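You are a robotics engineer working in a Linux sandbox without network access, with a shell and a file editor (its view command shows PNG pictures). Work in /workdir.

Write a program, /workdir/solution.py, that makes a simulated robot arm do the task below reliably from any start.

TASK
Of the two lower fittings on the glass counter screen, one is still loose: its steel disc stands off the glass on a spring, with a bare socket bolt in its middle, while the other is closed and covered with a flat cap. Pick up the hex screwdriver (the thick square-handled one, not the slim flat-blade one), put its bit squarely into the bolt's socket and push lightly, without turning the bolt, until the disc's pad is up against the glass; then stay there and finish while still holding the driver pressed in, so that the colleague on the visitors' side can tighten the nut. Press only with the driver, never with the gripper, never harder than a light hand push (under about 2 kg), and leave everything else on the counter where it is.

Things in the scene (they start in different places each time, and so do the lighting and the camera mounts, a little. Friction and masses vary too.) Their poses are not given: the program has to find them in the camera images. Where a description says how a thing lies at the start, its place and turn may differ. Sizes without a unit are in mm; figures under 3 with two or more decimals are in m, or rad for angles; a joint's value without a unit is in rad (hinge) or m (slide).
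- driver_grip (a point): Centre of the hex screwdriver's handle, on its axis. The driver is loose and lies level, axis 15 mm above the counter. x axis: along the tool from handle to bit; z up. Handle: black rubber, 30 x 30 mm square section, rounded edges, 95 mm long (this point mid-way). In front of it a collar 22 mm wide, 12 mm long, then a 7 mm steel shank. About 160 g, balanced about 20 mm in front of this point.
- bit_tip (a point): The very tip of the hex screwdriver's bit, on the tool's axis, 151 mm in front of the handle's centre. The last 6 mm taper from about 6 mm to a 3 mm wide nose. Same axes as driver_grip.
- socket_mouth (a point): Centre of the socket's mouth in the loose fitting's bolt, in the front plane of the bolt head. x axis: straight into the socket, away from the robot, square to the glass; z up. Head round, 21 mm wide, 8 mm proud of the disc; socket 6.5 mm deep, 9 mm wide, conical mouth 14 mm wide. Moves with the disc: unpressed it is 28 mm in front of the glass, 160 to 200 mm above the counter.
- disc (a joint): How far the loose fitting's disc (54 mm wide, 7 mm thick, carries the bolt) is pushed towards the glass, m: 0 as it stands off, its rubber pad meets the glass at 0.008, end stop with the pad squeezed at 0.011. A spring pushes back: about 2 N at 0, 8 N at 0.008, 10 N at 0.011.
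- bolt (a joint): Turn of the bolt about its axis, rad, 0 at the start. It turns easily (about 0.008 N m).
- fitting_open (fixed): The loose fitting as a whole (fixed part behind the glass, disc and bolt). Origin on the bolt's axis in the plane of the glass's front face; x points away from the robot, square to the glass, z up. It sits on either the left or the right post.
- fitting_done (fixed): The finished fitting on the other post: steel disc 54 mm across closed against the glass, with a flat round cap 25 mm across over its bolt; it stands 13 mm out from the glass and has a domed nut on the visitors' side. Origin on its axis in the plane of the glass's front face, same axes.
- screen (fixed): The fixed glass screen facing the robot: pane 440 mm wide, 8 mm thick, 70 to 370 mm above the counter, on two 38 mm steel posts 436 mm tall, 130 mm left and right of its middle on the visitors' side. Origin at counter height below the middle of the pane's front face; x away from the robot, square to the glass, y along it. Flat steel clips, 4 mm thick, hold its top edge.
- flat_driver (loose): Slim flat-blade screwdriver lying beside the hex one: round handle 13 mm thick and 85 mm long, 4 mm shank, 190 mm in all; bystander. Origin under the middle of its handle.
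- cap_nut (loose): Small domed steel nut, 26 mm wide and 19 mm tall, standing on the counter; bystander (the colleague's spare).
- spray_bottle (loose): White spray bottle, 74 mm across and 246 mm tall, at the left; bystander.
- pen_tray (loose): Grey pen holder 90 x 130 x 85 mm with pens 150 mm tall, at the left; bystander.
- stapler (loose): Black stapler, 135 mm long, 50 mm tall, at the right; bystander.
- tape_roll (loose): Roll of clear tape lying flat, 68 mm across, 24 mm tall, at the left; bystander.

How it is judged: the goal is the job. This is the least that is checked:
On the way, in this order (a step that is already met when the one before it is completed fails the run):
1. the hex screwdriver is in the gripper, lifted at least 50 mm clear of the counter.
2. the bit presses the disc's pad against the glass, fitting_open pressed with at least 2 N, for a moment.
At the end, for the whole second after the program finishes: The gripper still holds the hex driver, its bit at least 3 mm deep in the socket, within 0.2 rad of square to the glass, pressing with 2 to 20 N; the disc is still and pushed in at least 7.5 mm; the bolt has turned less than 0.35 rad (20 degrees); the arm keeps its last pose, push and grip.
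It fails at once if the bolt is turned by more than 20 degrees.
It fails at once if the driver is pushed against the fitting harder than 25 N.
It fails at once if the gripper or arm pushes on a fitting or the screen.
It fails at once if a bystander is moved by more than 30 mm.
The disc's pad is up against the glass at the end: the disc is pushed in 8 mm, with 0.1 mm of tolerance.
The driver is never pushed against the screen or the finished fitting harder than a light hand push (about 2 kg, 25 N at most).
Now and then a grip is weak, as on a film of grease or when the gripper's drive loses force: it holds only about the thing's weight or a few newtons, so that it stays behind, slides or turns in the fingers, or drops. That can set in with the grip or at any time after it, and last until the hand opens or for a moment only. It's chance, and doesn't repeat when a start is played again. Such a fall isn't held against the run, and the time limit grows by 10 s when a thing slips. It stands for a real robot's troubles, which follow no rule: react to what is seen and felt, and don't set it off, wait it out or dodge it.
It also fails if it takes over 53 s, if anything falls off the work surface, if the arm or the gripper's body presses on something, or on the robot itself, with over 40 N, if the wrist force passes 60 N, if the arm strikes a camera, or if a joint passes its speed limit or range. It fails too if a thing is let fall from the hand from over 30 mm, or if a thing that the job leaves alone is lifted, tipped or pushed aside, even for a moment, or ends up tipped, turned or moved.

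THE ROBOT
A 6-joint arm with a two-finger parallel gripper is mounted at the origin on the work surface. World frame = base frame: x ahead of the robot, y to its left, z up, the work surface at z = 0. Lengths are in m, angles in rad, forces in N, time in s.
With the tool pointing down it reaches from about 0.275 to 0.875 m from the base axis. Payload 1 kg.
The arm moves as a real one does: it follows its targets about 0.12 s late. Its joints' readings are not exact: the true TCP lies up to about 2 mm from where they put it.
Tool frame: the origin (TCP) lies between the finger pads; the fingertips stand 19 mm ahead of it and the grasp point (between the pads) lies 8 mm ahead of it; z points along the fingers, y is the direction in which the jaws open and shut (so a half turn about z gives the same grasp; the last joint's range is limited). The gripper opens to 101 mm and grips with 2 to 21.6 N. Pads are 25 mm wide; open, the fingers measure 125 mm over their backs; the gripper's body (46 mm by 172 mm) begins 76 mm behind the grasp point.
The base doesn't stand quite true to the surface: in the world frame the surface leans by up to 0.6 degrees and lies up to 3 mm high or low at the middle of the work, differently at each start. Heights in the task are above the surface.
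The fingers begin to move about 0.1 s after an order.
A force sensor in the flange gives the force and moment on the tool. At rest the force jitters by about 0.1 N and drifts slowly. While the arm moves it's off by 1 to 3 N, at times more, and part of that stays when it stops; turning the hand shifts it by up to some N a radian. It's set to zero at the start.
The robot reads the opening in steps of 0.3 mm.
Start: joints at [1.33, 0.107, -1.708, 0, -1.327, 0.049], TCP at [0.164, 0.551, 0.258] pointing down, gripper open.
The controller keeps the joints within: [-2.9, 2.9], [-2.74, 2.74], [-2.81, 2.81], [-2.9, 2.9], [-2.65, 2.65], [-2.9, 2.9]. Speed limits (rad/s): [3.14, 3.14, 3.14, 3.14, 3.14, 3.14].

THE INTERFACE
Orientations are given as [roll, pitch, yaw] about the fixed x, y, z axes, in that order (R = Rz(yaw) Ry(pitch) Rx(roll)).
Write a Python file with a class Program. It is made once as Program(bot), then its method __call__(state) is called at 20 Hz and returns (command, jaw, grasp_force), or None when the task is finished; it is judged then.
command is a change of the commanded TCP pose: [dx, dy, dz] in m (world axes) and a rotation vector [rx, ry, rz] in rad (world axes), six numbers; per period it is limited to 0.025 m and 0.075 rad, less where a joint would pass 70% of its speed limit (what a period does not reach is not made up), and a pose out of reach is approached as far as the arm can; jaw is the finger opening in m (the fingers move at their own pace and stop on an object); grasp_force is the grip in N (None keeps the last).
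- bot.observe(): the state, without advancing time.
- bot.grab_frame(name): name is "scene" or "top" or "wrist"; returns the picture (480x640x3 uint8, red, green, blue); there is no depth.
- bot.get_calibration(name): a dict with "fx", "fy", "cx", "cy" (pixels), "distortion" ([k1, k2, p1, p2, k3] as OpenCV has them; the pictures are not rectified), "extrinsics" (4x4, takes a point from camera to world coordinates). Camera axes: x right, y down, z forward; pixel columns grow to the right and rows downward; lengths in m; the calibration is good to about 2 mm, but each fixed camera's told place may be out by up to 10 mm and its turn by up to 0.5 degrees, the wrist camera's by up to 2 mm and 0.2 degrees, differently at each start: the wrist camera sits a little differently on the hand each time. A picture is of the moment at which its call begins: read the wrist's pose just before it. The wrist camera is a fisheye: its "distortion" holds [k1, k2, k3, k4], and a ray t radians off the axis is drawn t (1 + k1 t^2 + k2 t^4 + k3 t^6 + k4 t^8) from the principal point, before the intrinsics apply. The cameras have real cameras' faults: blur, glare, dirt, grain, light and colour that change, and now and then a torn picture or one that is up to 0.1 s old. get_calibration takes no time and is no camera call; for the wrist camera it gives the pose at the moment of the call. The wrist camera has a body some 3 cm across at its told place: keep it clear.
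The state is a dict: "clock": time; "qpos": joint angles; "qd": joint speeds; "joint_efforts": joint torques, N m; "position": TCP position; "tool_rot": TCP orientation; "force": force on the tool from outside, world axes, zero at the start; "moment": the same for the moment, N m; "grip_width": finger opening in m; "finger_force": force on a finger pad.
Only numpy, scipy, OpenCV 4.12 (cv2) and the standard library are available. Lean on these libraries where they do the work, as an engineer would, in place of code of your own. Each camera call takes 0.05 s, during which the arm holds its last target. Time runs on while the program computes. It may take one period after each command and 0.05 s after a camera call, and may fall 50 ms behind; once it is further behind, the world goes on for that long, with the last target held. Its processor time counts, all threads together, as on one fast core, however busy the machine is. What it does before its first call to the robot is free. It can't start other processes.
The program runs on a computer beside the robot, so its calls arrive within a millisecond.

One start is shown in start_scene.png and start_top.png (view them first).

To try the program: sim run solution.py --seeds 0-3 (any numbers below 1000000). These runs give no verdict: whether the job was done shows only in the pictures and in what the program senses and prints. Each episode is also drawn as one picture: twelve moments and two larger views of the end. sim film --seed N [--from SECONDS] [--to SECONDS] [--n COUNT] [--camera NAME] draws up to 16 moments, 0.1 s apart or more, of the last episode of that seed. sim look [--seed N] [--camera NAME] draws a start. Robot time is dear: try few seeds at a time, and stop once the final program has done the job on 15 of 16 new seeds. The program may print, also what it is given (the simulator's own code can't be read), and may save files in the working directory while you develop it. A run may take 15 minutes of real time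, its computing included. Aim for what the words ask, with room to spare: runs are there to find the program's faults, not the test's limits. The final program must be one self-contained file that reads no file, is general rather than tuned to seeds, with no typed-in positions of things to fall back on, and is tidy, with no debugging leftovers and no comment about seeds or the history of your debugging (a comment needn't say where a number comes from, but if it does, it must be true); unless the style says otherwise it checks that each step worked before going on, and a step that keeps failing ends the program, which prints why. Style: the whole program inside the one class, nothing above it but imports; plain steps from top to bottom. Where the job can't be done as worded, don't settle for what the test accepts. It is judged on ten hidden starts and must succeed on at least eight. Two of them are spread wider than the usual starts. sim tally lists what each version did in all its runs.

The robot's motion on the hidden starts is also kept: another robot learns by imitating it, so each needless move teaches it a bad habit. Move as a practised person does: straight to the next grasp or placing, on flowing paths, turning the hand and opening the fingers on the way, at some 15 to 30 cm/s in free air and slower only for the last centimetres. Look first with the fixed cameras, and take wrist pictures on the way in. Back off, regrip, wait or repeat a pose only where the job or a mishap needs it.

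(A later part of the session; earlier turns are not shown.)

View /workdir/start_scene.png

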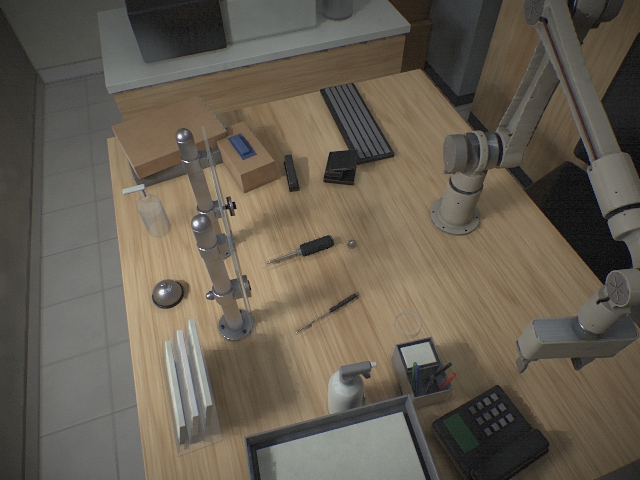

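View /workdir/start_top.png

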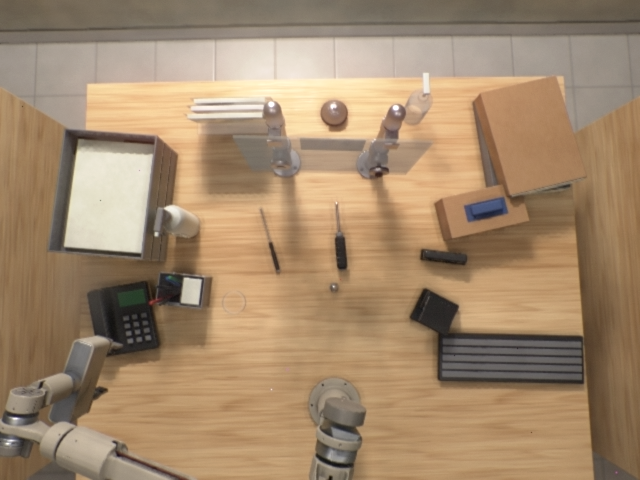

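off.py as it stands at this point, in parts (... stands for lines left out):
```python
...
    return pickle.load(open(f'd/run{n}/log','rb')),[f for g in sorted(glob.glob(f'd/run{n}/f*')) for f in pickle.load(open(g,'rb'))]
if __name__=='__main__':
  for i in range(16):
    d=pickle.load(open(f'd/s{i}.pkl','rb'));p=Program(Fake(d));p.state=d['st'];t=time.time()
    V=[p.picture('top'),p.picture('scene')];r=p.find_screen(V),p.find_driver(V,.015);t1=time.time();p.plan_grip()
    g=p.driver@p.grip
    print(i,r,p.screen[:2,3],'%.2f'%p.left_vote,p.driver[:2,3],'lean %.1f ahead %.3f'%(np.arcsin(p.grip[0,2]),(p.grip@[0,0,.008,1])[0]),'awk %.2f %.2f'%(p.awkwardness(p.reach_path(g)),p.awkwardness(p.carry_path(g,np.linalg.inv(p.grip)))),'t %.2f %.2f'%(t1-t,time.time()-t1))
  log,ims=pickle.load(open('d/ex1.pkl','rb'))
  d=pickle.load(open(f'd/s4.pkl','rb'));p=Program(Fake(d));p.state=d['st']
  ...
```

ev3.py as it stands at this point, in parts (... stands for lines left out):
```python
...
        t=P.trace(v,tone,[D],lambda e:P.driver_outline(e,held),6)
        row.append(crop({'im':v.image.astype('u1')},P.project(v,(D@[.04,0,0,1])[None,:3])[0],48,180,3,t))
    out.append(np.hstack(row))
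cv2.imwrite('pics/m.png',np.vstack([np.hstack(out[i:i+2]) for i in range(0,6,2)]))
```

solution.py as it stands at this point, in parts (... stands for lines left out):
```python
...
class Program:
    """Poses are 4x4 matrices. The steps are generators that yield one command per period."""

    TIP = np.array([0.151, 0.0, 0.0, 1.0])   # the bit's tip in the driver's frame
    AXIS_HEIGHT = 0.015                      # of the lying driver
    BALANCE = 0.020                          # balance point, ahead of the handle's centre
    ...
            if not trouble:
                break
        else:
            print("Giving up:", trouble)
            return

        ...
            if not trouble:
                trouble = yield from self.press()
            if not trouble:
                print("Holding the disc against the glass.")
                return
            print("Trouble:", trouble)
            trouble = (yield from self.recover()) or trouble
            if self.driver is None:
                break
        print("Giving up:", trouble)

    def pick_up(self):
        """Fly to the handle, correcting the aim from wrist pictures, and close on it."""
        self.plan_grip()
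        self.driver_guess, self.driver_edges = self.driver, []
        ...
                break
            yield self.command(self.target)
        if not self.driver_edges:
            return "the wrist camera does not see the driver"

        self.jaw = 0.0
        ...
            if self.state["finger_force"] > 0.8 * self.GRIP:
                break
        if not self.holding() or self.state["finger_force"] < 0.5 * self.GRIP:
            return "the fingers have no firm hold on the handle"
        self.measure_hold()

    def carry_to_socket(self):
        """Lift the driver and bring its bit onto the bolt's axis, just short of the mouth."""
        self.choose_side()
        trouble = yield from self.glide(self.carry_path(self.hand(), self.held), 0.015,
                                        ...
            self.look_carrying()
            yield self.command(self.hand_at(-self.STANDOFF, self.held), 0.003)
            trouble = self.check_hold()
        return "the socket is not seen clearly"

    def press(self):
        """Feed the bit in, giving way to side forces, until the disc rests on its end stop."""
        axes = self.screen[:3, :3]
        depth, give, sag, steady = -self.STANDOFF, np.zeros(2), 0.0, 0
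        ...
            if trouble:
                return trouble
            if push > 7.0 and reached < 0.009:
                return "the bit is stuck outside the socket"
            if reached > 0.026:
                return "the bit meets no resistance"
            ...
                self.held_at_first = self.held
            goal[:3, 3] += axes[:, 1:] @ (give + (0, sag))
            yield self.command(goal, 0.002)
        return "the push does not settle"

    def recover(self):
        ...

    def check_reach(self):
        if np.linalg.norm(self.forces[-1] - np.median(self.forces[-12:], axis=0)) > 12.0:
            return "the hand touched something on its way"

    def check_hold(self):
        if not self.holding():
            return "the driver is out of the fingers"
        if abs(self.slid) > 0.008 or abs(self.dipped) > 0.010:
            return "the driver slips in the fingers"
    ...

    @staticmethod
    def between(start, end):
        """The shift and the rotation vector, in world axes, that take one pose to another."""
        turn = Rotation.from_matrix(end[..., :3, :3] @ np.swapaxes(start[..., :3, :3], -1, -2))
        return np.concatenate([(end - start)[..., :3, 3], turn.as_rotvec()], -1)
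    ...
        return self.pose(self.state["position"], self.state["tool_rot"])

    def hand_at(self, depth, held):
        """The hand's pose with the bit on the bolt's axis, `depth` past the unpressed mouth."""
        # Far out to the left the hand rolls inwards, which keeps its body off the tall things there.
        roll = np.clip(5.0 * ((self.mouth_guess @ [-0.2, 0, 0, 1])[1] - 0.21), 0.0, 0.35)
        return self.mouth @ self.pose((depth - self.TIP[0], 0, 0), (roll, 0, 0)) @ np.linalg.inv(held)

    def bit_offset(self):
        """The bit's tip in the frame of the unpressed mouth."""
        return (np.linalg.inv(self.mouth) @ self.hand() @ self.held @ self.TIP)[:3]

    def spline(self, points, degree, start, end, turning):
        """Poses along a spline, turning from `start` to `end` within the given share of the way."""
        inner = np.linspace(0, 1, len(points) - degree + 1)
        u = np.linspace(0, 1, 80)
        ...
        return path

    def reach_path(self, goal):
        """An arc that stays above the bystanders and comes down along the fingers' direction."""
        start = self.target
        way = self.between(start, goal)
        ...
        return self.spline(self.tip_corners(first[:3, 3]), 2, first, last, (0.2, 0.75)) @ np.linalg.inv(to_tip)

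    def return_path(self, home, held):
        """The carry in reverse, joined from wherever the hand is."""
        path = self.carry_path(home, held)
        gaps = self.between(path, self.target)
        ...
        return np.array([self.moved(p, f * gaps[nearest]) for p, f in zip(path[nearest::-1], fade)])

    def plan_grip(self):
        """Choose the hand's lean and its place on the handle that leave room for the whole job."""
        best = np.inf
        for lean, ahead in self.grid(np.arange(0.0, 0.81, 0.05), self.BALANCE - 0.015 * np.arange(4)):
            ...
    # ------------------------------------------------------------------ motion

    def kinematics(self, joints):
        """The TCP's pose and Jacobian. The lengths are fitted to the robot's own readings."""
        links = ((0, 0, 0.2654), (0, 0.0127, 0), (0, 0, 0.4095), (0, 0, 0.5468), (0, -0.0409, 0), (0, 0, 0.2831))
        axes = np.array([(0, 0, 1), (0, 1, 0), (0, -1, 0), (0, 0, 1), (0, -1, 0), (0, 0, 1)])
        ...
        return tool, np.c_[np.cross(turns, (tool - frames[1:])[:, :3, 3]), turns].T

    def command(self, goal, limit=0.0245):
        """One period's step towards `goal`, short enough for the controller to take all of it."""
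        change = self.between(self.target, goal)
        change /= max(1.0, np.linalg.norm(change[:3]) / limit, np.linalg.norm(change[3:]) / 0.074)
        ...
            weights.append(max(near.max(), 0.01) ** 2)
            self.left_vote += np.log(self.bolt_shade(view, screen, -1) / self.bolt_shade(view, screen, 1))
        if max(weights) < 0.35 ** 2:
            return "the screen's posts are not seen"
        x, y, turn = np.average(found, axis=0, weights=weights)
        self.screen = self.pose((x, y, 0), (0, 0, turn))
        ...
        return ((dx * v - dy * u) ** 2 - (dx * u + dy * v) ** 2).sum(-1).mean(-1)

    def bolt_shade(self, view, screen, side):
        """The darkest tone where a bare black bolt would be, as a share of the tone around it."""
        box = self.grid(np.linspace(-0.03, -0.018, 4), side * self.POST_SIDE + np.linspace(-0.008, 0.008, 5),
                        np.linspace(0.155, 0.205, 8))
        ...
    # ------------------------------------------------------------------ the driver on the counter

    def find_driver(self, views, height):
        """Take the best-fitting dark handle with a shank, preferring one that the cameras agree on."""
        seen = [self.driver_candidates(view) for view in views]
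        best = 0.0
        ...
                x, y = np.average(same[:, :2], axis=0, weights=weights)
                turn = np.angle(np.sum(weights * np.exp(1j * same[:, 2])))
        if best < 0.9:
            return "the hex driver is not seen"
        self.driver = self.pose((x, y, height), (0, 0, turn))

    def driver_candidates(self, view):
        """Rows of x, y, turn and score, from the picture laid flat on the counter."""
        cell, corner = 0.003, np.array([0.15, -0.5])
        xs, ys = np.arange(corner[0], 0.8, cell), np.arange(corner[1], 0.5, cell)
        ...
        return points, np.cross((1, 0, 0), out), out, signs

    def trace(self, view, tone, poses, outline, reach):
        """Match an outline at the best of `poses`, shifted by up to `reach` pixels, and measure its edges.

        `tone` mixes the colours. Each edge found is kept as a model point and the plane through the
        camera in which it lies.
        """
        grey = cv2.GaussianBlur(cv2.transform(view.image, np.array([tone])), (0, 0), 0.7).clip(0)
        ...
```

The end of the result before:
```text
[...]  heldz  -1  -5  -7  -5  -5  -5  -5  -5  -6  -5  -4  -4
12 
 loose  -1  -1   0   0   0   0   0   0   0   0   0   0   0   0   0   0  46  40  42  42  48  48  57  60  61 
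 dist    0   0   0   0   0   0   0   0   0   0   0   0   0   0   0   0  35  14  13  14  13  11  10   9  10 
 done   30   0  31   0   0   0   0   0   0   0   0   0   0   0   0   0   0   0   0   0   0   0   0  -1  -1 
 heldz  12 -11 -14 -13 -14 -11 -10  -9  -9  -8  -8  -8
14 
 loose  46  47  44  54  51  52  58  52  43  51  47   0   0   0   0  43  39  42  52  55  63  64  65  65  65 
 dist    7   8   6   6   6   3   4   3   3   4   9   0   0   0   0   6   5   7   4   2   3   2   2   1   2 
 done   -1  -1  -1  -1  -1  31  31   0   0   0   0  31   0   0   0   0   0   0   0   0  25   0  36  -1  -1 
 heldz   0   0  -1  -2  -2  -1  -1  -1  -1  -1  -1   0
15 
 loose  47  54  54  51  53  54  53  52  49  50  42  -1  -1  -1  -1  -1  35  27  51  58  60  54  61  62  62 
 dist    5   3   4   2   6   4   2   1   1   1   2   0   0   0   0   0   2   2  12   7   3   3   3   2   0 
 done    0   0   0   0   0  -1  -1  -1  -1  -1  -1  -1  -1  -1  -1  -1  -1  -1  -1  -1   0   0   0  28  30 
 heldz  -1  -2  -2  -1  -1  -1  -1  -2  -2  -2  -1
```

```bash
cd /workdir; cp solution.py v1.py; cat > solution.py <<'E'
from types import SimpleNamespace

import cv2
import numpy as np
from scipy.interpolate import BSpline
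from scipy.ndimage import gaussian_filter1d, maximum_filter
from scipy.spatial.transform import Rotation


class Program:
    """Picks up the hex screwdriver and holds the screen's loose fitting pressed against the glass.

    Poses are 4x4 matrices. The steps are generators that yield one command per period and
    return None if they worked, or else a few words on what went wrong.
    """

    TIP = np.array([0.151, 0.0, 0.0, 1.0])   # the bit's tip in the driver's frame
    AXIS_HEIGHT = 0.015                      # of the lying driver
    BALANCE = 0.020                          # balance point, ahead of the handle's centre
    POST_SIDE, POST_BACK = 0.130, 0.048      # the posts from the middle of the pane's front face
    MOUTH_OUT = 0.028                        # the unpressed socket's mouth from the glass
    STANDOFF = 0.010                         # the push starts this far in front of the mouth
    OPENING, GRIP = 0.046, 21.6
    PUSH = 12.5                              # N, a little more than the spring gives at its end stop
    SHOULDER, UPPER_ARM, FOREARM, HAND = 0.2654, 0.4095, 0.5468, 0.2831   # fitted to the arm's readings
    JOINT_RANGE = np.array([2.9, 2.74, 2.81, 2.9, 2.65, 2.9]) - 0.03
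    GREY, WOOD = (0.3, 0.6, 0.1), (1.0, 0.0, -0.6)   # colour mixes; in the second, steel and rubber are dark
    TRIES = 6

    def __init__(self, bot):
        cv2.setNumThreads(1)
        self.bot = bot
        self.steps = self.run()
        self.joints = np.array([1.33, 0.107, -1.708, 0, -1.327, 0.049])   # as commanded at the start
        self.target = self.kinematics(self.joints)[0]
        self.jaw = self.OPENING
        self.lean = 0.4            # preferred forward lean of the fingers, which lets the camera see ahead
        self.held = None           # the driver's pose in the hand
        self.misses = 0
        self.forces, self.finger_forces, self.lookalikes = [], [], []

    def __call__(self, state):
        self.state = state
        self.forces.append(np.array(state["force"]))
        self.finger_forces.append(state["finger_force"])
        return next(self.steps, None)

    # ------------------------------------------------------------------ the job

    def run(self):
        for _ in range(self.TRIES):
            views = [self.picture("top"), self.picture("scene")]
            trouble = self.find_screen(views) or self.find_driver(views)
            if not trouble:
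                break
        else:
            print("Giving up:", trouble)
            return

        for _ in range(self.TRIES):
            if self.held is None:
                trouble = yield from self.pick_up()
            trouble = trouble or (yield from self.carry_to_socket())
            trouble = trouble or (yield from self.press())
            if not trouble:
                print("Holding the disc against the glass.")
                return
            print("Mishap:", trouble)
            cause, trouble = trouble, (yield from self.recover())
            if trouble:
                break
        print("Giving up:", trouble or cause)

    def pick_up(self):
        """Fly to the handle, correcting the aim from wrist pictures, and close on it."""
        self.driver_guess, self.driver_traces = self.driver, []
        if np.linalg.norm((self.target - self.driver)[:3, 3]) < 0.12:
            self.look_ahead()
            if not self.driver_traces:
                return self.check_reach()
        self.plan_grip()
        trouble = yield from self.glide(self.reach_path(self.driver @ self.grip), 0.035, settle=True,
                                        aim=lambda: self.driver @ self.grip, look=self.look_ahead,
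                                        check=self.check_reach)
        if trouble and self.driver_traces:
            way = self.between(self.hand(), self.driver @ self.grip)
            if np.linalg.norm(way[:3]) > 0.007:
                self.lean = 0.15
                yield from self.back_off(self.hand()[:3, 2], 0.05)
                return trouble
            yield self.command(self.hand())
        elif trouble:
            return trouble

        self.jaw = 0.0
        for _ in range(16):
            yield self.command(self.target)
            if self.state["finger_force"] > 0.8 * self.GRIP:
                break
        if not self.holding() or self.state["finger_force"] < 0.5 * self.GRIP:
            return "the fingers have no firm hold on the handle"

        # The pads square and centre the driver; its height and pitch in the hand stay as it lay.
        offset = self.grip @ np.linalg.inv(self.hand()) @ self.driver
        self.grasped = self.held = np.linalg.inv(self.grip) @ self.pose(
            offset[:3, 3] * (1, 0, 1), (0, -offset[2, 0], 0))
        self.collar_shifts, self.tip_dips, self.unseen, self.misses = [], [], 0, 0
        self.look_at_hold(self.picture("wrist"))

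    def carry_to_socket(self):
        """Lift the driver and bring its bit onto the bolt's axis, just short of the mouth."""
        trouble = yield from self.glide(self.carry_path(self.target, self.held), 0.015,
                                        aim=lambda: self.hand_at(-self.STANDOFF, self.held),
                                        look=self.look_carrying, check=self.check_hold)
        for _ in range(12):
            recent = [s for s in self.sightings[self.side] if self.state["clock"] - s.clock < 1.0]
            if trouble or len(recent) >= 3 and np.abs(self.bit_offset()[1:]).max() < 0.003:
                return trouble
            self.look_carrying()
            yield self.command(self.hand_at(-self.STANDOFF, self.held), 0.004)
            trouble = self.check_hold()
        if len(self.sightings[self.side]) < 3:
            self.left_vote = -self.side
            self.aim_at_loose_side()
        return "the socket is not seen clearly"

    def press(self):
        """Feed the bit in, giving way to side forces, until the disc rests on its end stop."""
        axes = self.mouth[:3, :3]
        depth, sag, steady = -self.STANDOFF, 0.0, 0
        give = np.array([0.0, (0.0, 0.005, -0.005)[self.misses % 3]])   # after a miss aim higher, then lower
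        entry, zero = self.hand_at(0.0, self.held), np.mean(self.forces[-4:], axis=0)
        start = then = looked = self.state["clock"]
        while self.state["clock"] - start < 8.0:
            now = self.state["clock"]
            step, then = np.clip(now - then, 0.05, 0.1), now
            reached = self.bit_offset()[0]
            if depth < -0.002:
                entry, zero = self.hand_at(0.0, self.held), np.mean(self.forces[-5:], axis=0)
            force = (np.mean(self.forces[-2:], axis=0) - zero) @ axes
            push = -force[0]

            trouble = self.check_hold()
            if trouble:
                return trouble
            spring_travel = np.clip((push - 2.0) / 750.0, 0.0, 0.011)
            if push > 6.0 and reached - spring_travel < 0.002:
                self.misses += 1
                return "the bit is stuck outside the socket"
            if reached > 0.027:
                self.misses += 1
                return "the bit meets too little resistance"
            steady = steady + 1 if abs(push - self.PUSH) < 1.2 else 0
            if steady >= 5:
                return self.check_disc()

            depth += np.clip(0.0024 * (self.PUSH - push), -0.004, 0.015) * step
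            sag += (0.0005 * max(push, 0.0) - sag) * step / 0.15   # the wrist yields downwards under the push
            if depth > 0.0:
                give = np.clip(give + 0.003 * (force[1:] - np.clip(force[1:], -0.6, 0.6)) * step, -0.009, 0.009)
            goal = entry.copy()
            goal[:3, 3] += axes @ (depth, give[0], give[1] + sag)
            yield self.command(goal, 0.002)
            if self.state["clock"] - looked > 0.19:
                looked = self.state["clock"]
                view = self.picture("wrist")
                self.look_at_hold(view)
                if depth < -0.002:
                    self.look_at_socket(view, self.side)
        return "the push does not settle"

    def recover(self):
        """Draw back. Unless the hold is sound, put the driver down, let go and find it again."""
        if self.held is not None:
            lost_low = self.hand()[2, 3] < self.driver[2, 3] + 0.07
            if self.bit_offset()[0] > -self.STANDOFF and self.bit_offset()[2] > -0.05:
                yield from self.back_off(self.mouth[:3, 0], self.bit_offset()[0] + self.STANDOFF + 0.002)
            if not self.check_hold() and self.misses < 3:
                return None
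            if self.holding():
                home = self.driver @ np.linalg.inv(self.held)
                yield from self.glide(self.return_path(home), 0.03, settle=True,
                                      check=lambda: not self.holding() or self.bumped())
                lost_low = self.hand()[2, 3] < self.driver[2, 3] + 0.07
            if not lost_low:
                self.driver_traces = []
            self.held = None

        self.jaw = self.OPENING
        for _ in range(20):
            yield self.command(self.target)
            if self.state["grip_width"] > self.OPENING - 0.002:
                break
        if self.driver_traces:
            return None
        for rise in (0.16, 0.22, 0.28):
            if self.target[2, 3] < rise - 0.02:
                yield from self.back_off(self.target[:3, 2], (rise - self.target[2, 3]) / -self.target[2, 2])
            trouble = self.find_driver([self.picture(name) for name in ("top", "scene", "wrist")])
            if not trouble:
                break
        return trouble

    # ------------------------------------------------------------------ checks

    def holding(self):
        return self.jaw == 0.0 and 0.027 < self.state["grip_width"] < 0.036

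    def bumped(self):
        jump = np.mean(self.forces[-2:], axis=0) - np.median(self.forces[-12:], axis=0)
        return np.linalg.norm(jump) > 7.0 + 25.0 * self.speed(self.state)

    def check_reach(self):
        if not self.driver_traces and np.linalg.norm((self.target - self.driver)[:3, 3]) < 0.12:
            return "the wrist camera does not see the driver"
        if self.bumped():
            return "the hand touched something on its way"

    def check_hold(self):
        if not self.holding():
            return "the driver is out of the fingers"
        if max(self.finger_forces[-6:]) < 0.4 * self.GRIP:
            return "the grip has lost its force"
        if self.unseen >= 5:
            return "the driver is not where it was gripped"
        if len(self.collar_shifts) >= 4:
            slide, _, height = np.median(self.collar_shifts[-3:], axis=0)
            if abs(slide) > 0.008 or height < np.median(self.collar_shifts[:3], axis=0)[2] - 0.007:
                return "the driver has slid in the fingers"
        if len(self.tip_dips) >= 3 and abs(np.median(self.tip_dips[-3:])) > 0.009:
            return "the driver has turned in the fingers"

    def check_disc(self):
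        """Object if the wrist picture shows that the disc has not gone in."""
        travels = np.arange(0.0, 0.015, 0.002)
        trace = self.trace(self.picture("wrist"), self.GREY, [self.mouth @ self.pose((t, 0, 0)) for t in travels],
                           self.socket_outline, 1)
        if trace and trace.score > 0.4 and (np.linalg.inv(self.mouth) @ trace.pose)[0, 3] < 0.005:
            self.misses += 1
            return "the disc has not gone in"

    # ------------------------------------------------------------------ geometry

    @staticmethod
    def pose(position=(0, 0, 0), angles=(0, 0, 0)):
        matrix = np.eye(4)
        matrix[:3, :3], matrix[:3, 3] = Rotation.from_euler("xyz", angles).as_matrix(), position
        return matrix

    @staticmethod
    def apply(poses, points):
        return points @ np.swapaxes(poses[..., :3, :3], -1, -2) + poses[..., None, :3, 3]

    @staticmethod
    def grid(*axes):
        return np.stack(np.meshgrid(*axes, indexing="ij"), -1).reshape(-1, len(axes))

    @staticmethod
    def unit(vectors):
        return vectors / (np.linalg.norm(vectors, axis=-1, keepdims=True) + 1e-12)

    @staticmethod
    def between(start, end):
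        """The shift and the rotation vector, in world axes, that take one pose to another."""
        turn = Rotation.from_matrix(end[..., :3, :3] @ np.swapaxes(start[..., :3, :3], -1, -2))
        return np.concatenate([(end - start)[..., :3, 3], turn.as_rotvec()], -1)

    @staticmethod
    def moved(pose, change):
        result = pose.copy()
        result[:3, :3] = Rotation.from_rotvec(change[3:]).as_matrix() @ pose[:3, :3]
        result[:3, 3] += change[:3]
        return result

    def kinematics(self, joints):
        """The TCP's pose and Jacobian."""
        links = ((0, 0, self.SHOULDER), (0, 0.0127, 0), (0, 0, self.UPPER_ARM), (0, 0, self.FOREARM),
                 (0, -0.0409, 0), (0, 0, self.HAND))
        axes = np.array([(0, 0, 1), (0, 1, 0), (0, -1, 0), (0, 0, 1), (0, -1, 0), (0, 0, 1)])
        frames = [np.eye(4)]
        for link, axis, angle in zip(links, axes, joints):
            frames.append(frames[-1] @ self.pose(link, axis * angle))
        tool = frames[-1] @ self.pose(angles=(0, 0, np.pi))
        turns = np.array([frame[:3, :3] @ axis for frame, axis in zip(frames[1:], axes)])
        return tool, np.c_[np.cross(turns, (tool - frames[1:])[:, :3, 3]), turns].T

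    def speed(self, state):
        return np.linalg.norm(self.kinematics(state["qpos"])[1][:3] @ state["qd"])

    def hand(self):
        return self.pose(self.state["position"], self.state["tool_rot"])

    def hand_at(self, depth, held):
        """The hand's pose with the bit on the bolt's axis, `depth` past the unpressed mouth."""
        # Far out to the left the hand rolls inwards, which keeps its body off the tall things there.
        roll = np.clip(5.0 * ((self.mouth_guess(self.side) @ (-0.2, 0, 0, 1))[1] - 0.21), 0.0, 0.35)
        return self.mouth @ self.pose((depth - self.TIP[0], 0, 0), (roll, 0, 0)) @ np.linalg.inv(held)

    def bit_offset(self):
        """The bit's tip in the frame of the unpressed mouth."""
        return (np.linalg.inv(self.mouth) @ self.hand() @ self.held @ self.TIP)[:3]

    # ------------------------------------------------------------------ paths

    @staticmethod
    def spline(corners, degree, start, end, turning):
        """Poses along a spline, turning from `start` to `end` within the given share of the way."""
        knots = np.r_[[0] * degree, np.linspace(0, 1, len(corners) - degree + 1), [1] * degree]
        way = np.linspace(0, 1, 80)
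        share = np.clip((way - turning[0]) / (turning[1] - turning[0]), 0, 1)
        first, last = Rotation.from_matrix([start[:3, :3], end[:3, :3]]).as_euler("xyz")
        turn = last - first
        turn[0] = (turn[0] + np.pi) % (2 * np.pi) - np.pi
        path = np.tile(np.eye(4), (len(way), 1, 1))
        path[:, :3, 3] = BSpline(knots, np.array(corners), degree)(way)
        path[:, :3, :3] = Rotation.from_euler("xyz", first + np.outer(share ** 2 * (3 - 2 * share), turn)).as_matrix()
        return path

    def reach_path(self, goal):
        """An arc that stays above the bystanders and comes down along the fingers' direction."""
        start, way = self.target[:3, 3], self.between(self.target, goal)
        across, along = abs(way[:3] @ goal[:3, 1]), np.linalg.norm(way[:2])
        rise = np.clip(8 * across + 2 * along + 0.5 * abs(way[5]) - 0.10, 0.0, 0.21)
        above = goal[:3, 3] - rise * goal[:3, 2]
        via = start + np.clip(3 * start[2] - 0.15, 0.0, 0.6) * (above - start)
        via[2] = max(start[2] if rise > 0.1 else via[2], above[2])
        return self.spline([start, via, above, goal[:3, 3]], 3, self.target, goal, (0.05, 0.7))

    def carry_path(self, start, held):
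        """The hand's way as the tip leaves the counter, keeps off the glass and curves onto the bolt's axis."""
        to_tip = held @ self.pose(self.TIP[:3])
        first, last = start @ to_tip, self.hand_at(-self.STANDOFF, held) @ to_tip
        x, y, z = (np.linalg.inv(self.mouth) @ first)[:3, 3]
        if z < -0.08:
            back = min(x, -0.05)
            corners = [(x, y, z + 0.03), (back, y, z + 0.04 - 0.2 * back),
                       (0.5 * back - 0.03, 0.15 * y, -0.01), (-0.05, 0, 0)]
        else:
            corners = [(-self.STANDOFF - 0.3 * abs(y), 0.5 * y, 0.5 * z)]
        corners = self.apply(self.mouth, np.array([(x, y, z), *corners, (-self.STANDOFF, 0, 0)]))
        return self.spline(corners, 2, first, last, (0.27, 0.78)) @ np.linalg.inv(to_tip)

    def return_path(self, home):
        """The carry in reverse, joined from wherever the hand is."""
        path = self.carry_path(home, self.held)
        gaps = self.between(path, self.target)
        nearest = max(np.linalg.norm(gaps[:, :3], axis=1).argmin(), 1)
        fading = np.clip(1 - np.arange(nearest + 1) / min(nearest, 40), 0, 1)
        return np.array([self.moved(pose, f * gaps[nearest]) for pose, f in zip(path[nearest::-1], fading)])

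    def plan_grip(self):
        """Choose the hand's lean and its place on the handle that leave room for the whole job."""
        best = np.inf
        options = self.grid(np.arange(0.0, 0.81, 0.05), self.BALANCE - 0.015 * np.arange(4))
        costs = np.abs(options[:, 0] - self.lean) + 15 * (self.BALANCE - options[:, 1])
        for (lean, ahead), cost in zip(options[costs.argsort()], np.sort(costs)):
            if cost >= best:
                break
            # The grasp point, 8 mm ahead of the TCP, goes 5 mm above the axis: the fingertips clear the counter.
            grip = self.pose((ahead, 0, 0.005), (np.pi, -lean, 0)) @ self.pose((0, 0, -0.008))
            goal = self.driver @ grip
            cost += self.awkwardness(np.concatenate(
                [self.reach_path(goal)[31::4], self.carry_path(goal, np.linalg.inv(grip))[::4]]))
            if cost < best:
                best, self.grip = cost, grip

    def awkwardness(self, path):
        """Penalty for a path that brings the hand near the screen, folds the elbow or straightens the wrist."""
        body = self.grid([-0.023, 0.023], np.linspace(-0.086, 0.086, 7), [-0.068, -0.10, -0.14])
        camera = self.grid([0.063, 0.093], [0.005, 0.035], [-0.114, -0.144])
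        fingers = self.grid([0.013], [-0.038, 0.038], [0.0, -0.035])
        points = self.apply(np.linalg.inv(self.screen) @ path, np.vstack([body, camera, fingers]))
        points[..., 1] = np.abs(points[..., 1])
        pane, fitting = ((0, 0, 0.07), (0.07, 0.22, 0.44)), ((-self.MOUTH_OUT, 0.10, 0.13), (0, 0.16, 0.23))
        gap = min(np.linalg.norm(points - np.clip(points, *box), axis=-1).min() for box in (pane, fitting))

        wrist = path[:, :3, 3] - self.HAND * path[:, :3, 2] - (0, 0, self.SHOULDER)
        span = np.linalg.norm(wrist, axis=1)
        slope = np.arcsin(wrist[:, 2] / span) - np.arccos(
            np.clip((self.FOREARM ** 2 + span ** 2 - self.UPPER_ARM ** 2) / (2 * self.FOREARM * span), -1, 1))
        forearm = np.c_[self.unit(wrist[:, :2]) * np.cos(slope)[:, None], np.sin(slope)]
        bend = np.arccos(np.sum(forearm * path[:, :3, 2], axis=1).clip(-1, 1))
        return 60 * max(0.030 - gap, 0) + 30 * max(0.245 - span.min(), 0) + 5 * max(0.30 - bend.min(), 0)

    # ------------------------------------------------------------------ motion

    def command(self, goal, limit=0.0245):
        """One period's step towards `goal`, short enough for the controller to take all of it."""
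        change = self.between(self.target, goal)
        change /= max(1.0, np.linalg.norm(change[:3]) / limit, np.linalg.norm(change[3:]) / 0.073)
        joints = self.joints
        for _ in range(2):
            tool, jacobian = self.kinematics(joints)
            joints = joints + np.linalg.lstsq(
                jacobian, self.between(tool, self.moved(self.target, change)), rcond=2e-3)[0]
        turn = np.clip(joints, -self.JOINT_RANGE, self.JOINT_RANGE) - self.joints
        self.joints = self.joints + turn / max(1.0, np.abs(turn).max() / 0.095)
        target = self.kinematics(self.joints)[0]
        change, self.target = self.between(self.target, target), target
        return change, self.jaw, self.GRIP

    def glide(self, path, end_speed, aim=None, look=None, check=None, settle=False):
        """Follow a path smoothly, bending its end to `aim()`. Stops early if `check()` objects."""
        steps = self.between(path[:-1], path[1:])
        lengths = np.maximum(np.linalg.norm(steps[:, :3], axis=1), 0.3 * np.linalg.norm(steps[:, 3:], axis=1))
        marks = np.r_[0, np.cumsum(lengths + 1e-6)]
        done, speed, bend, overtime = 0.0, 0.0, np.zeros(6), 0.0
        then = looked = self.bot.observe()["clock"]
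        while overtime < 0.8:
            now = self.bot.observe()["clock"]
            step, then = np.clip(now - then, 0.05, 0.1), now
            left = marks[-1] - done
            speed = min(speed + 0.6 * step, 0.30, 0.12 + 0.5 * left, end_speed + 2.2 * left)
            done = min(done + speed * step, marks[-1])
            wanted = self.between(path[-1], aim()) if aim else bend
            bend = bend + (wanted * min(1.0, 1.5 * done / marks[-1]) - bend) * step / 0.2

            # The arm holds its target during a picture: half of that lost step is taken beforehand.
            due = look and left < 0.35 and now - looked > (0.24 if speed > 0.13 else 0.14)
            place = min(done + (0.025 * speed if due else 0.0), marks[-1])
            index = min(np.searchsorted(marks, place, side="right") - 1, len(steps) - 1)
            share = (place - marks[index]) / (marks[index + 1] - marks[index])
            goal = self.moved(self.moved(path[index], share * steps[index]), bend)
            yield self.command(goal)

            trouble = check and check()
            if trouble:
                return trouble
            if done == marks[-1]:
                overtime += step
                lag = np.linalg.norm((goal - (self.hand() if settle else self.target))[:3, 3])
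                if lag < 0.0025 and np.linalg.norm((wanted - bend)[:3]) < 0.0015:
                    return None
            if due:
                looked = now
                look()

    def back_off(self, direction, distance):
        """Take the load off the hand and withdraw it against `direction`."""
        back = np.r_[-direction, 0, 0, 0]
        path = [self.target, self.moved(self.hand(), 0.2 * distance * back), self.moved(self.hand(), distance * back)]
        yield from self.glide(np.array(path), 0.03, settle=True)

    # ------------------------------------------------------------------ pictures

    def picture(self, name):
        """A wrist picture as it comes, or the rectified median of three from a fixed camera."""
        state, told = self.bot.observe(), self.bot.get_calibration(name)
        image = self.bot.grab_frame(name)
        view = SimpleNamespace(
            wrist=name == "wrist", clock=state["clock"], speed=self.speed(state),
            hand=self.pose(state["position"], state["tool_rot"]), pose=np.array(told["extrinsics"]),
            matrix=np.array([[told["fx"], 0, told["cx"]], [0, told["fy"], told["cy"]], [0, 0, 1]]),
            lens=np.array(told["distortion"], float))
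        if not view.wrist:
            second, third = self.bot.grab_frame(name), self.bot.grab_frame(name)
            median = np.clip(third, np.minimum(image, second), np.maximum(image, second))
            image = cv2.undistort(median, view.matrix, view.lens)
        view.image = image.astype(np.float32)
        return view

    @staticmethod
    def project(view, points):
        local = (points - view.pose[:3, 3]) @ view.pose[:3, :3]
        flat = local[..., :2] / np.maximum(local[..., 2:], 1e-4)
        if view.wrist:
            return cv2.fisheye.distortPoints(flat.reshape(-1, 1, 2), view.matrix, view.lens).reshape(flat.shape)
        return flat * np.diag(view.matrix)[:2] + view.matrix[:2, 2]

    @staticmethod
    def sample(image, pixels):
        rows = pixels.astype(np.float32).reshape(len(pixels), -1, 2)
        values = cv2.remap(image, rows, None, cv2.INTER_LINEAR, borderMode=cv2.BORDER_REPLICATE)
        return values.reshape(pixels.shape[:-1] + image.shape[2:])

    @staticmethod
    def tones(view, *mixes):
        return cv2.GaussianBlur(cv2.transform(view.image, np.array(mixes)), (0, 0), 0.7)

    @staticmethod
    def slopes(image):
        return np.dstack([cv2.Sobel(image, -1, *order, scale=0.125) for order in ((1, 0), (0, 1))])

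    # ------------------------------------------------------------------ the screen, from the fixed cameras

    def find_screen(self, views):
        """Find the pair of posts, allowing each camera a small offset, and see which bolt is bare."""
        cell, turns = 0.004, np.arange(-0.6, 0.6, 0.025)
        xs, ys = np.arange(0.46, 0.90, cell), np.arange(-0.36, 0.36, cell)
        pairs = []
        for view in views:
            posts = self.post_scores(view, self.grid(xs, ys, [0.0])).reshape(len(xs), len(ys)).astype(np.float32)
            pairs.append(np.array([sum(
                cv2.warpAffine(posts, np.array([[1, 0, s * np.cos(a)], [0, 1, -s * np.sin(a)]]), posts.shape[::-1])
                for s in (self.POST_SIDE / cell, -self.POST_SIDE / cell)) for a in turns]))
        agreed = sum(maximum_filter(pair, (3, 7, 7)) + 0.1 * pair for pair in pairs)
        peak = np.array(np.unravel_index(agreed.argmax(), agreed.shape))

        found, scores, self.left_vote = [], [], 0.0
        for view, pair in zip(views, pairs):
            low = np.maximum(peak - (2, 4, 4), 0)
            near = pair[low[0]:peak[0] + 3, low[1]:peak[1] + 5, low[2]:peak[2] + 5]
            a, i, j = low + np.unravel_index(near.argmax(), near.shape)
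            screen = self.pose((xs[i], ys[j], 0), (0, 0, turns[a])) @ self.pose((-self.POST_BACK, 0, 0))
            found.append((*screen[:2, 3], turns[a]))
            scores.append(max(near.max(), 0.01))
            self.left_vote += np.log(self.bolt_shade(view, screen, -1) / self.bolt_shade(view, screen, 1))
        if max(scores) < 0.35:
            return "the screen's posts are not seen"
        x, y, turn = np.average(found, axis=0, weights=np.square(scores))
        self.screen = self.pose((x, y, 0), (0, 0, turn))
        self.sightings = {1: [], -1: []}
        self.aim_at_loose_side()

    def post_scores(self, view, feet):
        """How well the picture's edges follow the outline (sides, dome, flange) of a post at each of `feet`."""
        feet, up = feet[:, None].astype(np.float32), np.float32([0, 0, 1])
        dome = feet + 0.417 * up
        ray = self.unit(dome - view.pose[:3, 3].astype(np.float32))
        side = self.unit(np.cross(ray, up))
        far = np.cross(side, ray)
        rise = np.linspace(0.05, 0.41, 9, dtype=np.float32)[:, None] * up
        arc = np.linspace(0, np.pi, 9, dtype=np.float32)[:, None]
        ring = np.float32([(np.cos(a), np.sin(a), 0) for a in np.arange(16) * np.pi / 8])
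        parts = [(feet + rise + 0.019 * side, up), (feet + rise - 0.019 * side, up),
                 (dome + 0.019 * (np.cos(arc) * side + np.sin(arc) * far), np.cos(arc) * far - np.sin(arc) * side),
                 (feet + 0.045 * ring + 0.004 * up, np.cross(up, ring))]
        pixels = self.project(view, np.hstack([points for points, _ in parts]))
        along = self.unit(self.project(view, np.hstack([points + 0.002 * way for points, way in parts])) - pixels)

        slopes = self.slopes(self.tones(view, (0.2, 0.2, 0.2), (1.0, 0.0, -1.0)))
        size = np.linalg.norm(slopes, axis=2)
        slopes = self.sample(slopes / (size + 0.5 * cv2.blur(size, (31, 31)) + 0.3)[..., None], pixels)
        dx, dy, u, v = slopes[..., :2], slopes[..., 2:], along[..., :1], along[..., 1:]
        return ((dx * v - dy * u) ** 2 - (dx * u + dy * v) ** 2).sum(-1).mean(-1)

    def bolt_shade(self, view, screen, side):
        """The darkest tone where a bare black bolt would be, as a share of the tone around it."""
        box = self.grid(np.linspace(-0.03, -0.018, 4), side * self.POST_SIDE + np.linspace(-0.008, 0.008, 5),
                        np.linspace(0.155, 0.205, 8))
        grey, pixels = self.tones(view, self.GREY), self.project(view, self.apply(screen, box))
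        around = cv2.getRectSubPix(grey, (40, 40), tuple(pixels.mean(0)))
        return (self.sample(grey, pixels).min() + 1) / (np.median(around) + 1)

    def mouth_guess(self, side):
        return self.screen @ self.pose((-self.MOUTH_OUT, side * self.POST_SIDE, 0.18))

    def aim_at_loose_side(self):
        """Set the mouth's pose: a robust mean of its sightings, trusting most the slow and late ones."""
        self.side = 1 if self.left_vote > 0 else -1
        self.mouth, seen = self.mouth_guess(self.side), self.sightings[self.side]
        if seen:
            places = np.array([s.place for s in seen])
            doubts = np.array([0.0006 + 0.03 * (s.speed + np.linalg.norm(s.eye - seen[-1].eye)) for s in seen])
            place = places[(np.linalg.norm(places[:, None] - places, axis=2) / doubts).sum(1).argmin()]
            for _ in range(4):
                place = np.average(places, axis=0, weights=1 / (doubts ** 2 + 0.5 * ((places - place) ** 2).sum(1)))
            self.mouth[:3, 3] = place

    # ------------------------------------------------------------------ the driver on the counter

    def find_driver(self, views):
        """Take the best-fitting dark handle with a shank, preferring one that the cameras agree on."""
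        seen = [self.driver_candidates(view) for view in views]
        best = 0.0
        for candidate in np.vstack(seen):
            if any(np.hypot(*(other - candidate)[:2]) < 0.03 and abs(np.sin(other[2] - candidate[2])) < 0.25
                   for other in self.lookalikes):
                continue
            same = [rows[(np.hypot(*(rows - candidate)[:, :2].T) < 0.035) & (np.cos(rows[:, 2] - candidate[2]) > 0.96)]
                    for rows in seen]
            same = np.array([rows[rows[:, 3].argmax()] for rows in same if len(rows)])
            score = same[:, 3].max() + 0.5 * (same[:, 3].sum() - same[:, 3].max())
            if score > best:
                best, weights = score, same[:, 3] ** 2
                place = np.average(same[:, :2], axis=0, weights=weights)
                turn = np.angle(np.sum(weights * np.exp(1j * same[:, 2])))
        if best < 0.9:
            return "the hex driver is not seen"
        self.driver = self.pose((*place, self.AXIS_HEIGHT), (0, 0, turn))
        if not self.lookalikes:   # dark bystanders, never to be taken for the driver after a drop
            self.lookalikes = [row for row in np.vstack(seen) if row[3] > 0.55 and np.hypot(*(row[:2] - place)) > 0.05]

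    def driver_candidates(self, view):
        """Rows of x, y, turn and score, from the picture laid flat on the counter."""
        cell, corner = 0.003, np.array([0.15, -0.45])
        xs, ys = np.arange(corner[0], 0.8, cell), np.arange(corner[1], 0.45, cell)
        places = self.grid(xs, ys, [self.AXIS_HEIGHT]).reshape(len(xs), len(ys), 3)
        wood = self.sample(self.tones(view, self.WOOD), self.project(view, places))
        parts = [self.grid(np.linspace(-0.039, 0.039, 7), [-0.0105, 0, 0.0105]),
                 np.vstack([self.grid(np.linspace(-0.04, 0.04, 6), [-0.03, 0.03]),
                            self.grid([-0.065], [-0.012, -0.004, 0.004, 0.012]),
                            self.grid([0.072], [-0.018, -0.013, 0.013, 0.018])]),
                 *(self.grid(np.linspace(0.072, 0.14, 8), [y]) for y in (0.0, -0.011, 0.011))]
        probes, cuts = np.vstack(parts) @ [1, 1j], np.cumsum([len(part) for part in parts[:-1]])

        def best_of(poses, shank_weight):
            spots = ((poses[:, :2] - corner) @ [1, 1j])[:, None] + np.exp(1j * poses[:, 2:]) * probes
            handle, around, shank, left, right = np.split(
                self.sample(wood, np.dstack([spots.imag, spots.real]) / cell), cuts, 1)
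            contrast = around.mean(1) - handle.mean(1)
            scores = (contrast / np.sqrt(contrast ** 2 + 4 * handle.var(1) + 2 * around.var(1) + 25)) ** 3
            line = np.tanh((np.minimum(left, right) - shank) / (0.15 * np.abs(contrast[:, None]) + 2))
            scores += shank_weight * line.mean(1)
            return np.r_[poses[scores.argmax()], scores.max()]

        blobs = cv2.GaussianBlur(wood, (0, 0), 14) - cv2.GaussianBlur(wood, (0, 0), 6)
        peaks = np.argwhere((blobs == maximum_filter(blobs, 5)) & (blobs > 0))
        peaks = peaks[np.argsort(-blobs[tuple(peaks.T)])[:40]]
        coarse = self.grid(*[np.linspace(-0.016, 0.016, 5)] * 2, np.arange(32) * np.pi / 16)
        fine = self.grid(*[np.linspace(-0.009, 0.009, 7)] * 2, np.linspace(-0.24, 0.24, 13))
        handles = sorted((best_of(coarse + (*(corner + p * cell), 0), 0.0) for p in peaks), key=lambda h: -h[3])
        return np.array([best_of(best_of(h[:3] + (0, 0, flip) + fine, 0.4)[:3] + 0.4 * fine, 0.4)
                         for h in handles[:8] for flip in (0, np.pi)]).reshape(-1, 4)

    # ------------------------------------------------------------------ looking with the wrist camera

    def look_ahead(self):
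        """On the way to the handle: refine the driver's pose and look at both fittings."""
        view = self.picture("wrist")
        locked = len(self.driver_traces) >= 3
        turns = [0.0] if locked else np.linspace(-0.14, 0.14, 5)
        trace = self.trace(view, self.GREY, [self.driver @ self.pose(angles=(0, 0, turn)) for turn in turns],
                           self.handle_outline, 6 if locked else 14)
        if trace and trace.score > 0.33:
            self.driver_traces.append(trace)
            baseline = np.linalg.norm(trace.eye - self.driver_traces[0].eye)   # the height needs views from afar
            self.driver = self.fit(self.driver_traces, self.driver, self.driver_guess,
                                   (0.015, 0.015, 0.003 if baseline > 0.08 else 0.0001, 0, 0, 0.1))
        for side in (1, -1):
            if self.look_at_socket(view, side):
                self.left_vote += 0.5 * side
        self.aim_at_loose_side()

    def look_carrying(self):
        view = self.picture("wrist")
        self.look_at_hold(view)
        self.look_at_socket(view, self.side)

    def look_at_socket(self, view, side):
        """Look for a bare black bolt on this side. The disc's known size gives its distance."""
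        guess = self.mouth_guess(side)
        eye = (np.linalg.inv(guess) @ view.pose)[:3, 3]
        if np.linalg.norm(eye) > 0.42 or self.unit(eye)[0] > -0.45:
            return False
        known = side == self.side and len(self.sightings[side]) >= 2
        trace = known and self.trace(view, self.GREY, [self.mouth], self.socket_outline, 10)
        if not trace or trace.score < 0.45:
            poses = [guess @ self.pose((0, 0, z)) for z in (-0.012, 0.012)] + [self.mouth] * known
            trace = self.trace(view, self.GREY, poses, self.socket_outline, 14)
        if not trace or trace.score < 0.38:
            return False
        mouth = self.fit([trace], trace.pose, trace.pose, (0.025, 0.025, 0.025, 0, 0, 0))
        ring = np.array([(0, np.cos(a), np.sin(a)) for a in np.arange(12) * np.pi / 6])
        head, disc = np.median(self.sample(view.image, self.project(view, self.apply(
            mouth, np.array([0.006 * ring + (0.002, 0, 0), 0.020 * ring + (0.008, 0, 0)])))).mean(2), axis=1)
        if head > 0.85 * disc or np.any(np.abs(mouth - guess)[:3, 3] > (0.03, 0.03, 0.036)):
            return False
        trace.place = mouth[:3, 3]
        self.sightings[side].append(trace)
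        self.aim_at_loose_side()
        return True

    def look_at_hold(self, view):
        """Follow the collar in the hand, and watch the tip for signs that the driver has turned."""
        grasped = view.hand @ self.grasped
        trace = self.trace(view, self.WOOD, [view.hand @ self.held], self.collar_outline, 10)
        self.unseen = 0 if trace and trace.score > 0.35 else self.unseen + 1
        if self.unseen:
            return
        shift, sized = (np.linalg.inv(grasped) @ self.fit([trace], trace.pose, grasped, (0.03, 0.03, z, 0, 0, 0))
                        for z in (0.0001, 0.03))
        self.collar_shifts.append((*shift[:2, 3], sized[2, 3]))
        if len(self.collar_shifts) >= 3:
            self.held = self.grasped @ self.pose((*np.median(self.collar_shifts[-3:], axis=0)[:2], 0))
        self.look_at_tip(view)

    def look_at_tip(self, view):
        """See where the shank ends, provided that it shows against a plain background."""
        xs, ys = np.arange(0.08, 0.20, 0.0005), np.linspace(-0.007, 0.007, 15)
        strip = self.apply(view.hand @ self.held, self.grid(xs, ys, [0.0]).reshape(len(xs), len(ys), 3))
        strip = gaussian_filter1d(self.sample(view.image, self.project(view, strip)), 1.2, axis=0)
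        left, middle, right = strip[:, :2].mean(1, keepdims=True), strip[:, 5:10], strip[:, -2:].mean(1, keepdims=True)
        light = (left + right).mean((1, 2)) / 2 + 10
        bar = np.tanh(np.sqrt(((middle - left) * (middle - right)).sum(-1).clip(0)).mean(1) / (0.12 * light)) ** 2
        end = np.clip(np.cumsum(bar - 0.5).argmax(), 30, len(xs) - 30)
        sides = np.hstack([left, right])[end - 30:end + 30].mean(2)
        if sides.std() < 0.08 * sides.mean() and bar[:end - 5].mean() > 0.8 and bar[end + 8:].mean() < 0.2:
            eye = (np.linalg.inv(view.hand @ self.held) @ view.pose)[:3, 3]
            short = self.TIP[0] + 0.002 - xs[end]   # a level tip shows some 2 mm beyond its place
            self.tip_dips.append(short * eye[2] / (self.TIP[0] - eye[0]))

    # ------------------------------------------------------------------ outlines in the wrist picture
    # An outline is the model's edge points as seen from `eye`, with the edges' directions, outward normals
    # and signs: 1 where the picture gets brighter outwards, -1 where darker, 0 where it may be either.

    def handle_outline(self, eye):
        ends = [((end * 0.0475, y, 0.012), (0, 1, 0), (end, 0, 0))
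                for y in np.linspace(-0.009, 0.009, 6) for end in (-1, 1)]
        return self.with_sides(eye, ends, [(x, 0.011, 0.004) for x in np.linspace(-0.04, 0.04, 8)])

    def collar_outline(self, eye):
        front = [((0.0595, side * y, np.sqrt(0.011 ** 2 - y ** 2)), (0, 1, 0), (1, 0, 0))
                 for y in np.linspace(0.0055, 0.0085, 4) for side in (-1, 1)]
        return self.with_sides(eye, front, [(x, 0.011, 0.004) for x in (0.036, 0.0385, 0.041)]
                               + [(x, 0.0, 0.011) for x in (0.051, 0.0535, 0.056)])

    def with_sides(self, eye, edges, sections):
        """Add the driver's sides at sections given by place, half flat width and corner radius."""
        across = self.unit(np.cross(eye, (1, 0, 0)))
        edges = edges + [((x, 0, 0) + flat * np.sign(out) + radius * out, (1, 0, 0), out)
                         for x, flat, radius in sections for out in (across, -across)]
        return (*map(np.array, zip(*edges)), np.ones(len(edges)))

    def socket_outline(self, eye):
        """The bolt's head, the disc's rim and the black pad behind it, with the sizes they show in pictures."""
        out = np.array([(0, np.cos(a), np.sin(a)) for a in (np.arange(36) + 0.5) * np.pi / 18])
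        facing = out @ self.unit(eye)
        rings = [(facing > 0, 0.0079, 0.0104, 1), (facing <= 0, 0.0005, 0.0104, 1), (facing < 0.1, 0.0094, 0.0267, 0),
                 (facing > 0.35, 0.0136, 0.0267, -1), (facing > 0.35, 0.0181, 0.0267, 1)]
        points, out, signs = map(np.array, zip(*[
            ((depth, 0, 0) + radius * way, way, sign) for shown, depth, radius, sign in rings for way in out[shown]]))
        return points, np.cross((1, 0, 0), out), out, signs

    def trace(self, view, mix, poses, outline, reach):
        """Match an outline at the best of `poses`, shifted by up to `reach` pixels, and measure its edges.

        Each edge found is kept as a model point and the plane through the camera in which it lies.
        """
        tone = self.tones(view, mix).clip(0)
        gradient = self.slopes(tone)
        shifts = self.grid(*[np.arange(-reach, reach + 1.0)] * 2)
        best = SimpleNamespace(score=0.0)
        for pose in poses:
            points, along, out, signs = outline((np.linalg.inv(pose) @ view.pose)[:3, 3])
            pixels, ahead, outside = self.project(
                view, self.apply(pose, np.array([points, points + 0.001 * along, points + 0.001 * out])))
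            in_hand = self.apply(np.linalg.inv(view.hand) @ pose, points)
            behind_gripper = in_hand[:, 0] + in_hand[:, 2] < -0.051
            shown = np.all((pixels > 4) & (pixels < (636, 476)), axis=1) & ~behind_gripper
            if shown.mean() < (0.9 if outline == self.socket_outline else 0.5):
                continue
            normals = self.unit(ahead - pixels)[:, ::-1] * (1, -1)
            normals *= np.sign(np.sum(normals * (outside - pixels), axis=1, keepdims=True))
            points, normals, signs, spots = points[shown], normals[shown], signs[shown], pixels[shown] + shifts[:, None]
            slopes = np.sum(self.sample(gradient, spots) * normals, -1)
            slopes = np.tanh(slopes / (0.12 * self.sample(tone, spots) + 1.5))
            scores = np.where(signs, signs * slopes, np.abs(slopes)).mean(1)
            if scores.max() > best.score:
                best = SimpleNamespace(score=scores.max(), pose=pose, points=points, normals=normals,
                                       signs=signs[:, None], pixels=spots[scores.argmax()])
        if best.score < 0.25:
            return None

        offsets = np.arange(-2.5, 2.51, 0.25)
        spots = best.pixels[:, None] + offsets[:, None] * best.normals[:, None]
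        slopes = np.sum(self.sample(gradient, spots) * best.normals[:, None], -1)
        slopes = np.where(best.signs, best.signs * slopes, np.abs(slopes))
        keep = (np.abs(offsets[slopes.argmax(1)]) < 2.2) & (slopes.max(1) > 1.0)
        if keep.mean() < 0.5:
            return None
        weights = np.clip(slopes - 0.7 * slopes.max(1, keepdims=True), 0, None)[keep]
        points, normals, eye = best.points[keep], best.normals[keep], view.pose[:3, 3]
        pixels = best.pixels[keep] + normals * (weights @ offsets / weights.sum(1))[:, None]
        ends = np.array([pixels, pixels + normals[:, ::-1] * (1, -1), pixels + normals])
        rays = cv2.fisheye.undistortPoints(ends.reshape(-1, 1, 2), view.matrix, view.lens).reshape(3, -1, 2)
        rays = self.unit(np.dstack([rays, np.ones(rays.shape[:2])])) @ view.pose[:3, :3].T
        planes = self.unit(np.cross(rays[0], rays[1]))
        metres_per_pixel = np.sum(planes * rays[2], axis=1) * np.linalg.norm(self.apply(best.pose, points) - eye, axis=1)
        return SimpleNamespace(points=points, planes=planes / metres_per_pixel[:, None], eye=eye,
                               clock=view.clock, speed=view.speed, score=best.score, pose=best.pose)

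    def fit(self, traces, start, prior, spread):
        """The pose, within about `spread` of `prior`, that best explains the traces; near pictures count most."""
        points = np.vstack([t.points for t in traces])
        planes = np.vstack([t.planes / (0.5 + 3.0 * np.linalg.norm(t.eye - traces[-1].eye)) for t in traces])
        eyes = np.vstack([np.tile(t.eye, (len(t.points), 1)) for t in traces])
        pose = start
        for tolerance in (8.0, 4.0, 2.0, 1.5, 1.0, 1.0, 1.0, 1.0):
            errors = np.sum(planes * (self.apply(pose, points) - eyes), axis=1)
            weights = 1 / np.hypot(1, errors / tolerance)
            local = planes @ pose[:3, :3]
            rows = np.c_[local, np.cross(points, local)] * spread * weights[:, None]
            strayed = self.between(np.eye(4), np.linalg.inv(prior) @ pose) / np.maximum(spread, 1e-4)
            change = spread * np.linalg.lstsq(np.vstack([rows, np.eye(6)]), -np.r_[errors * weights, strayed])[0]
            pose = pose @ self.pose(change[:3], change[3:])
        return pose
E
cat > t1.py <<'E'
from off import *
import sys
rows=[];out=[]
for i in range(48):
    d=pickle.load(open(f'd/s{i}.pkl','rb'));p=Program(Fake(d));p.state=d['st'];t=time.time()
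    V=[p.picture('top'),p.picture('scene')];r=p.find_screen(V),p.find_driver(V);t1=time.time()
    if any(r): print(i,r);continue
    p.plan_grip();g=p.driver@p.grip;S=np.linalg.inv(p.screen)
    yaw=lambda M:np.arctan2(M[1,0],M[0,0])
    print(i,p.screen[:2,3],'%.2f vote %.2f'%(yaw(p.screen),p.left_vote),p.driver[:2,3],'%.2f'%yaw(p.driver),'rel',(S@p.driver)[:2,3],'lean %.2f ahead %.3f'%(np.arcsin(p.grip[0,2]),(p.grip@[0,0,.008,1])[0]),'awk %.2f %.2f'%(p.awkwardness(p.reach_path(g)),p.awkwardness(p.carry_path(g,np.linalg.inv(p.grip)))),len(p.lookalikes))
    im=V[0].image[...,::-1].clip(0,255).astype('u1').copy();q=lambda X:tuple(p.project(V[0],np.array(X)[None,:3])[0].round().astype(int).tolist())
    cv2.line(im,q(p.driver[:,3]),q(p.driver@p.TIP),(0,255,0));cv2.circle(im,q(p.driver[:,3]),3,(0,255,0));cv2.circle(im,q(p.mouth[:,3]),10,(0,0,255))
    cv2.line(im,q(p.screen@[0,.22,.37,1]),q(p.screen@[0,-.22,.37,1]),(255,0,0))
    if i>=16: out.append(im[80:310,190:490])
while len(out)%6: out.append(out[0]*0)
cv2.imwrite('pics/m.png',np.vstack([np.hstack(out[i:i+6]) for i in range(0,len(out),6)]))
E
OMP_NUM_THREADS=1 python3 t1.py
```

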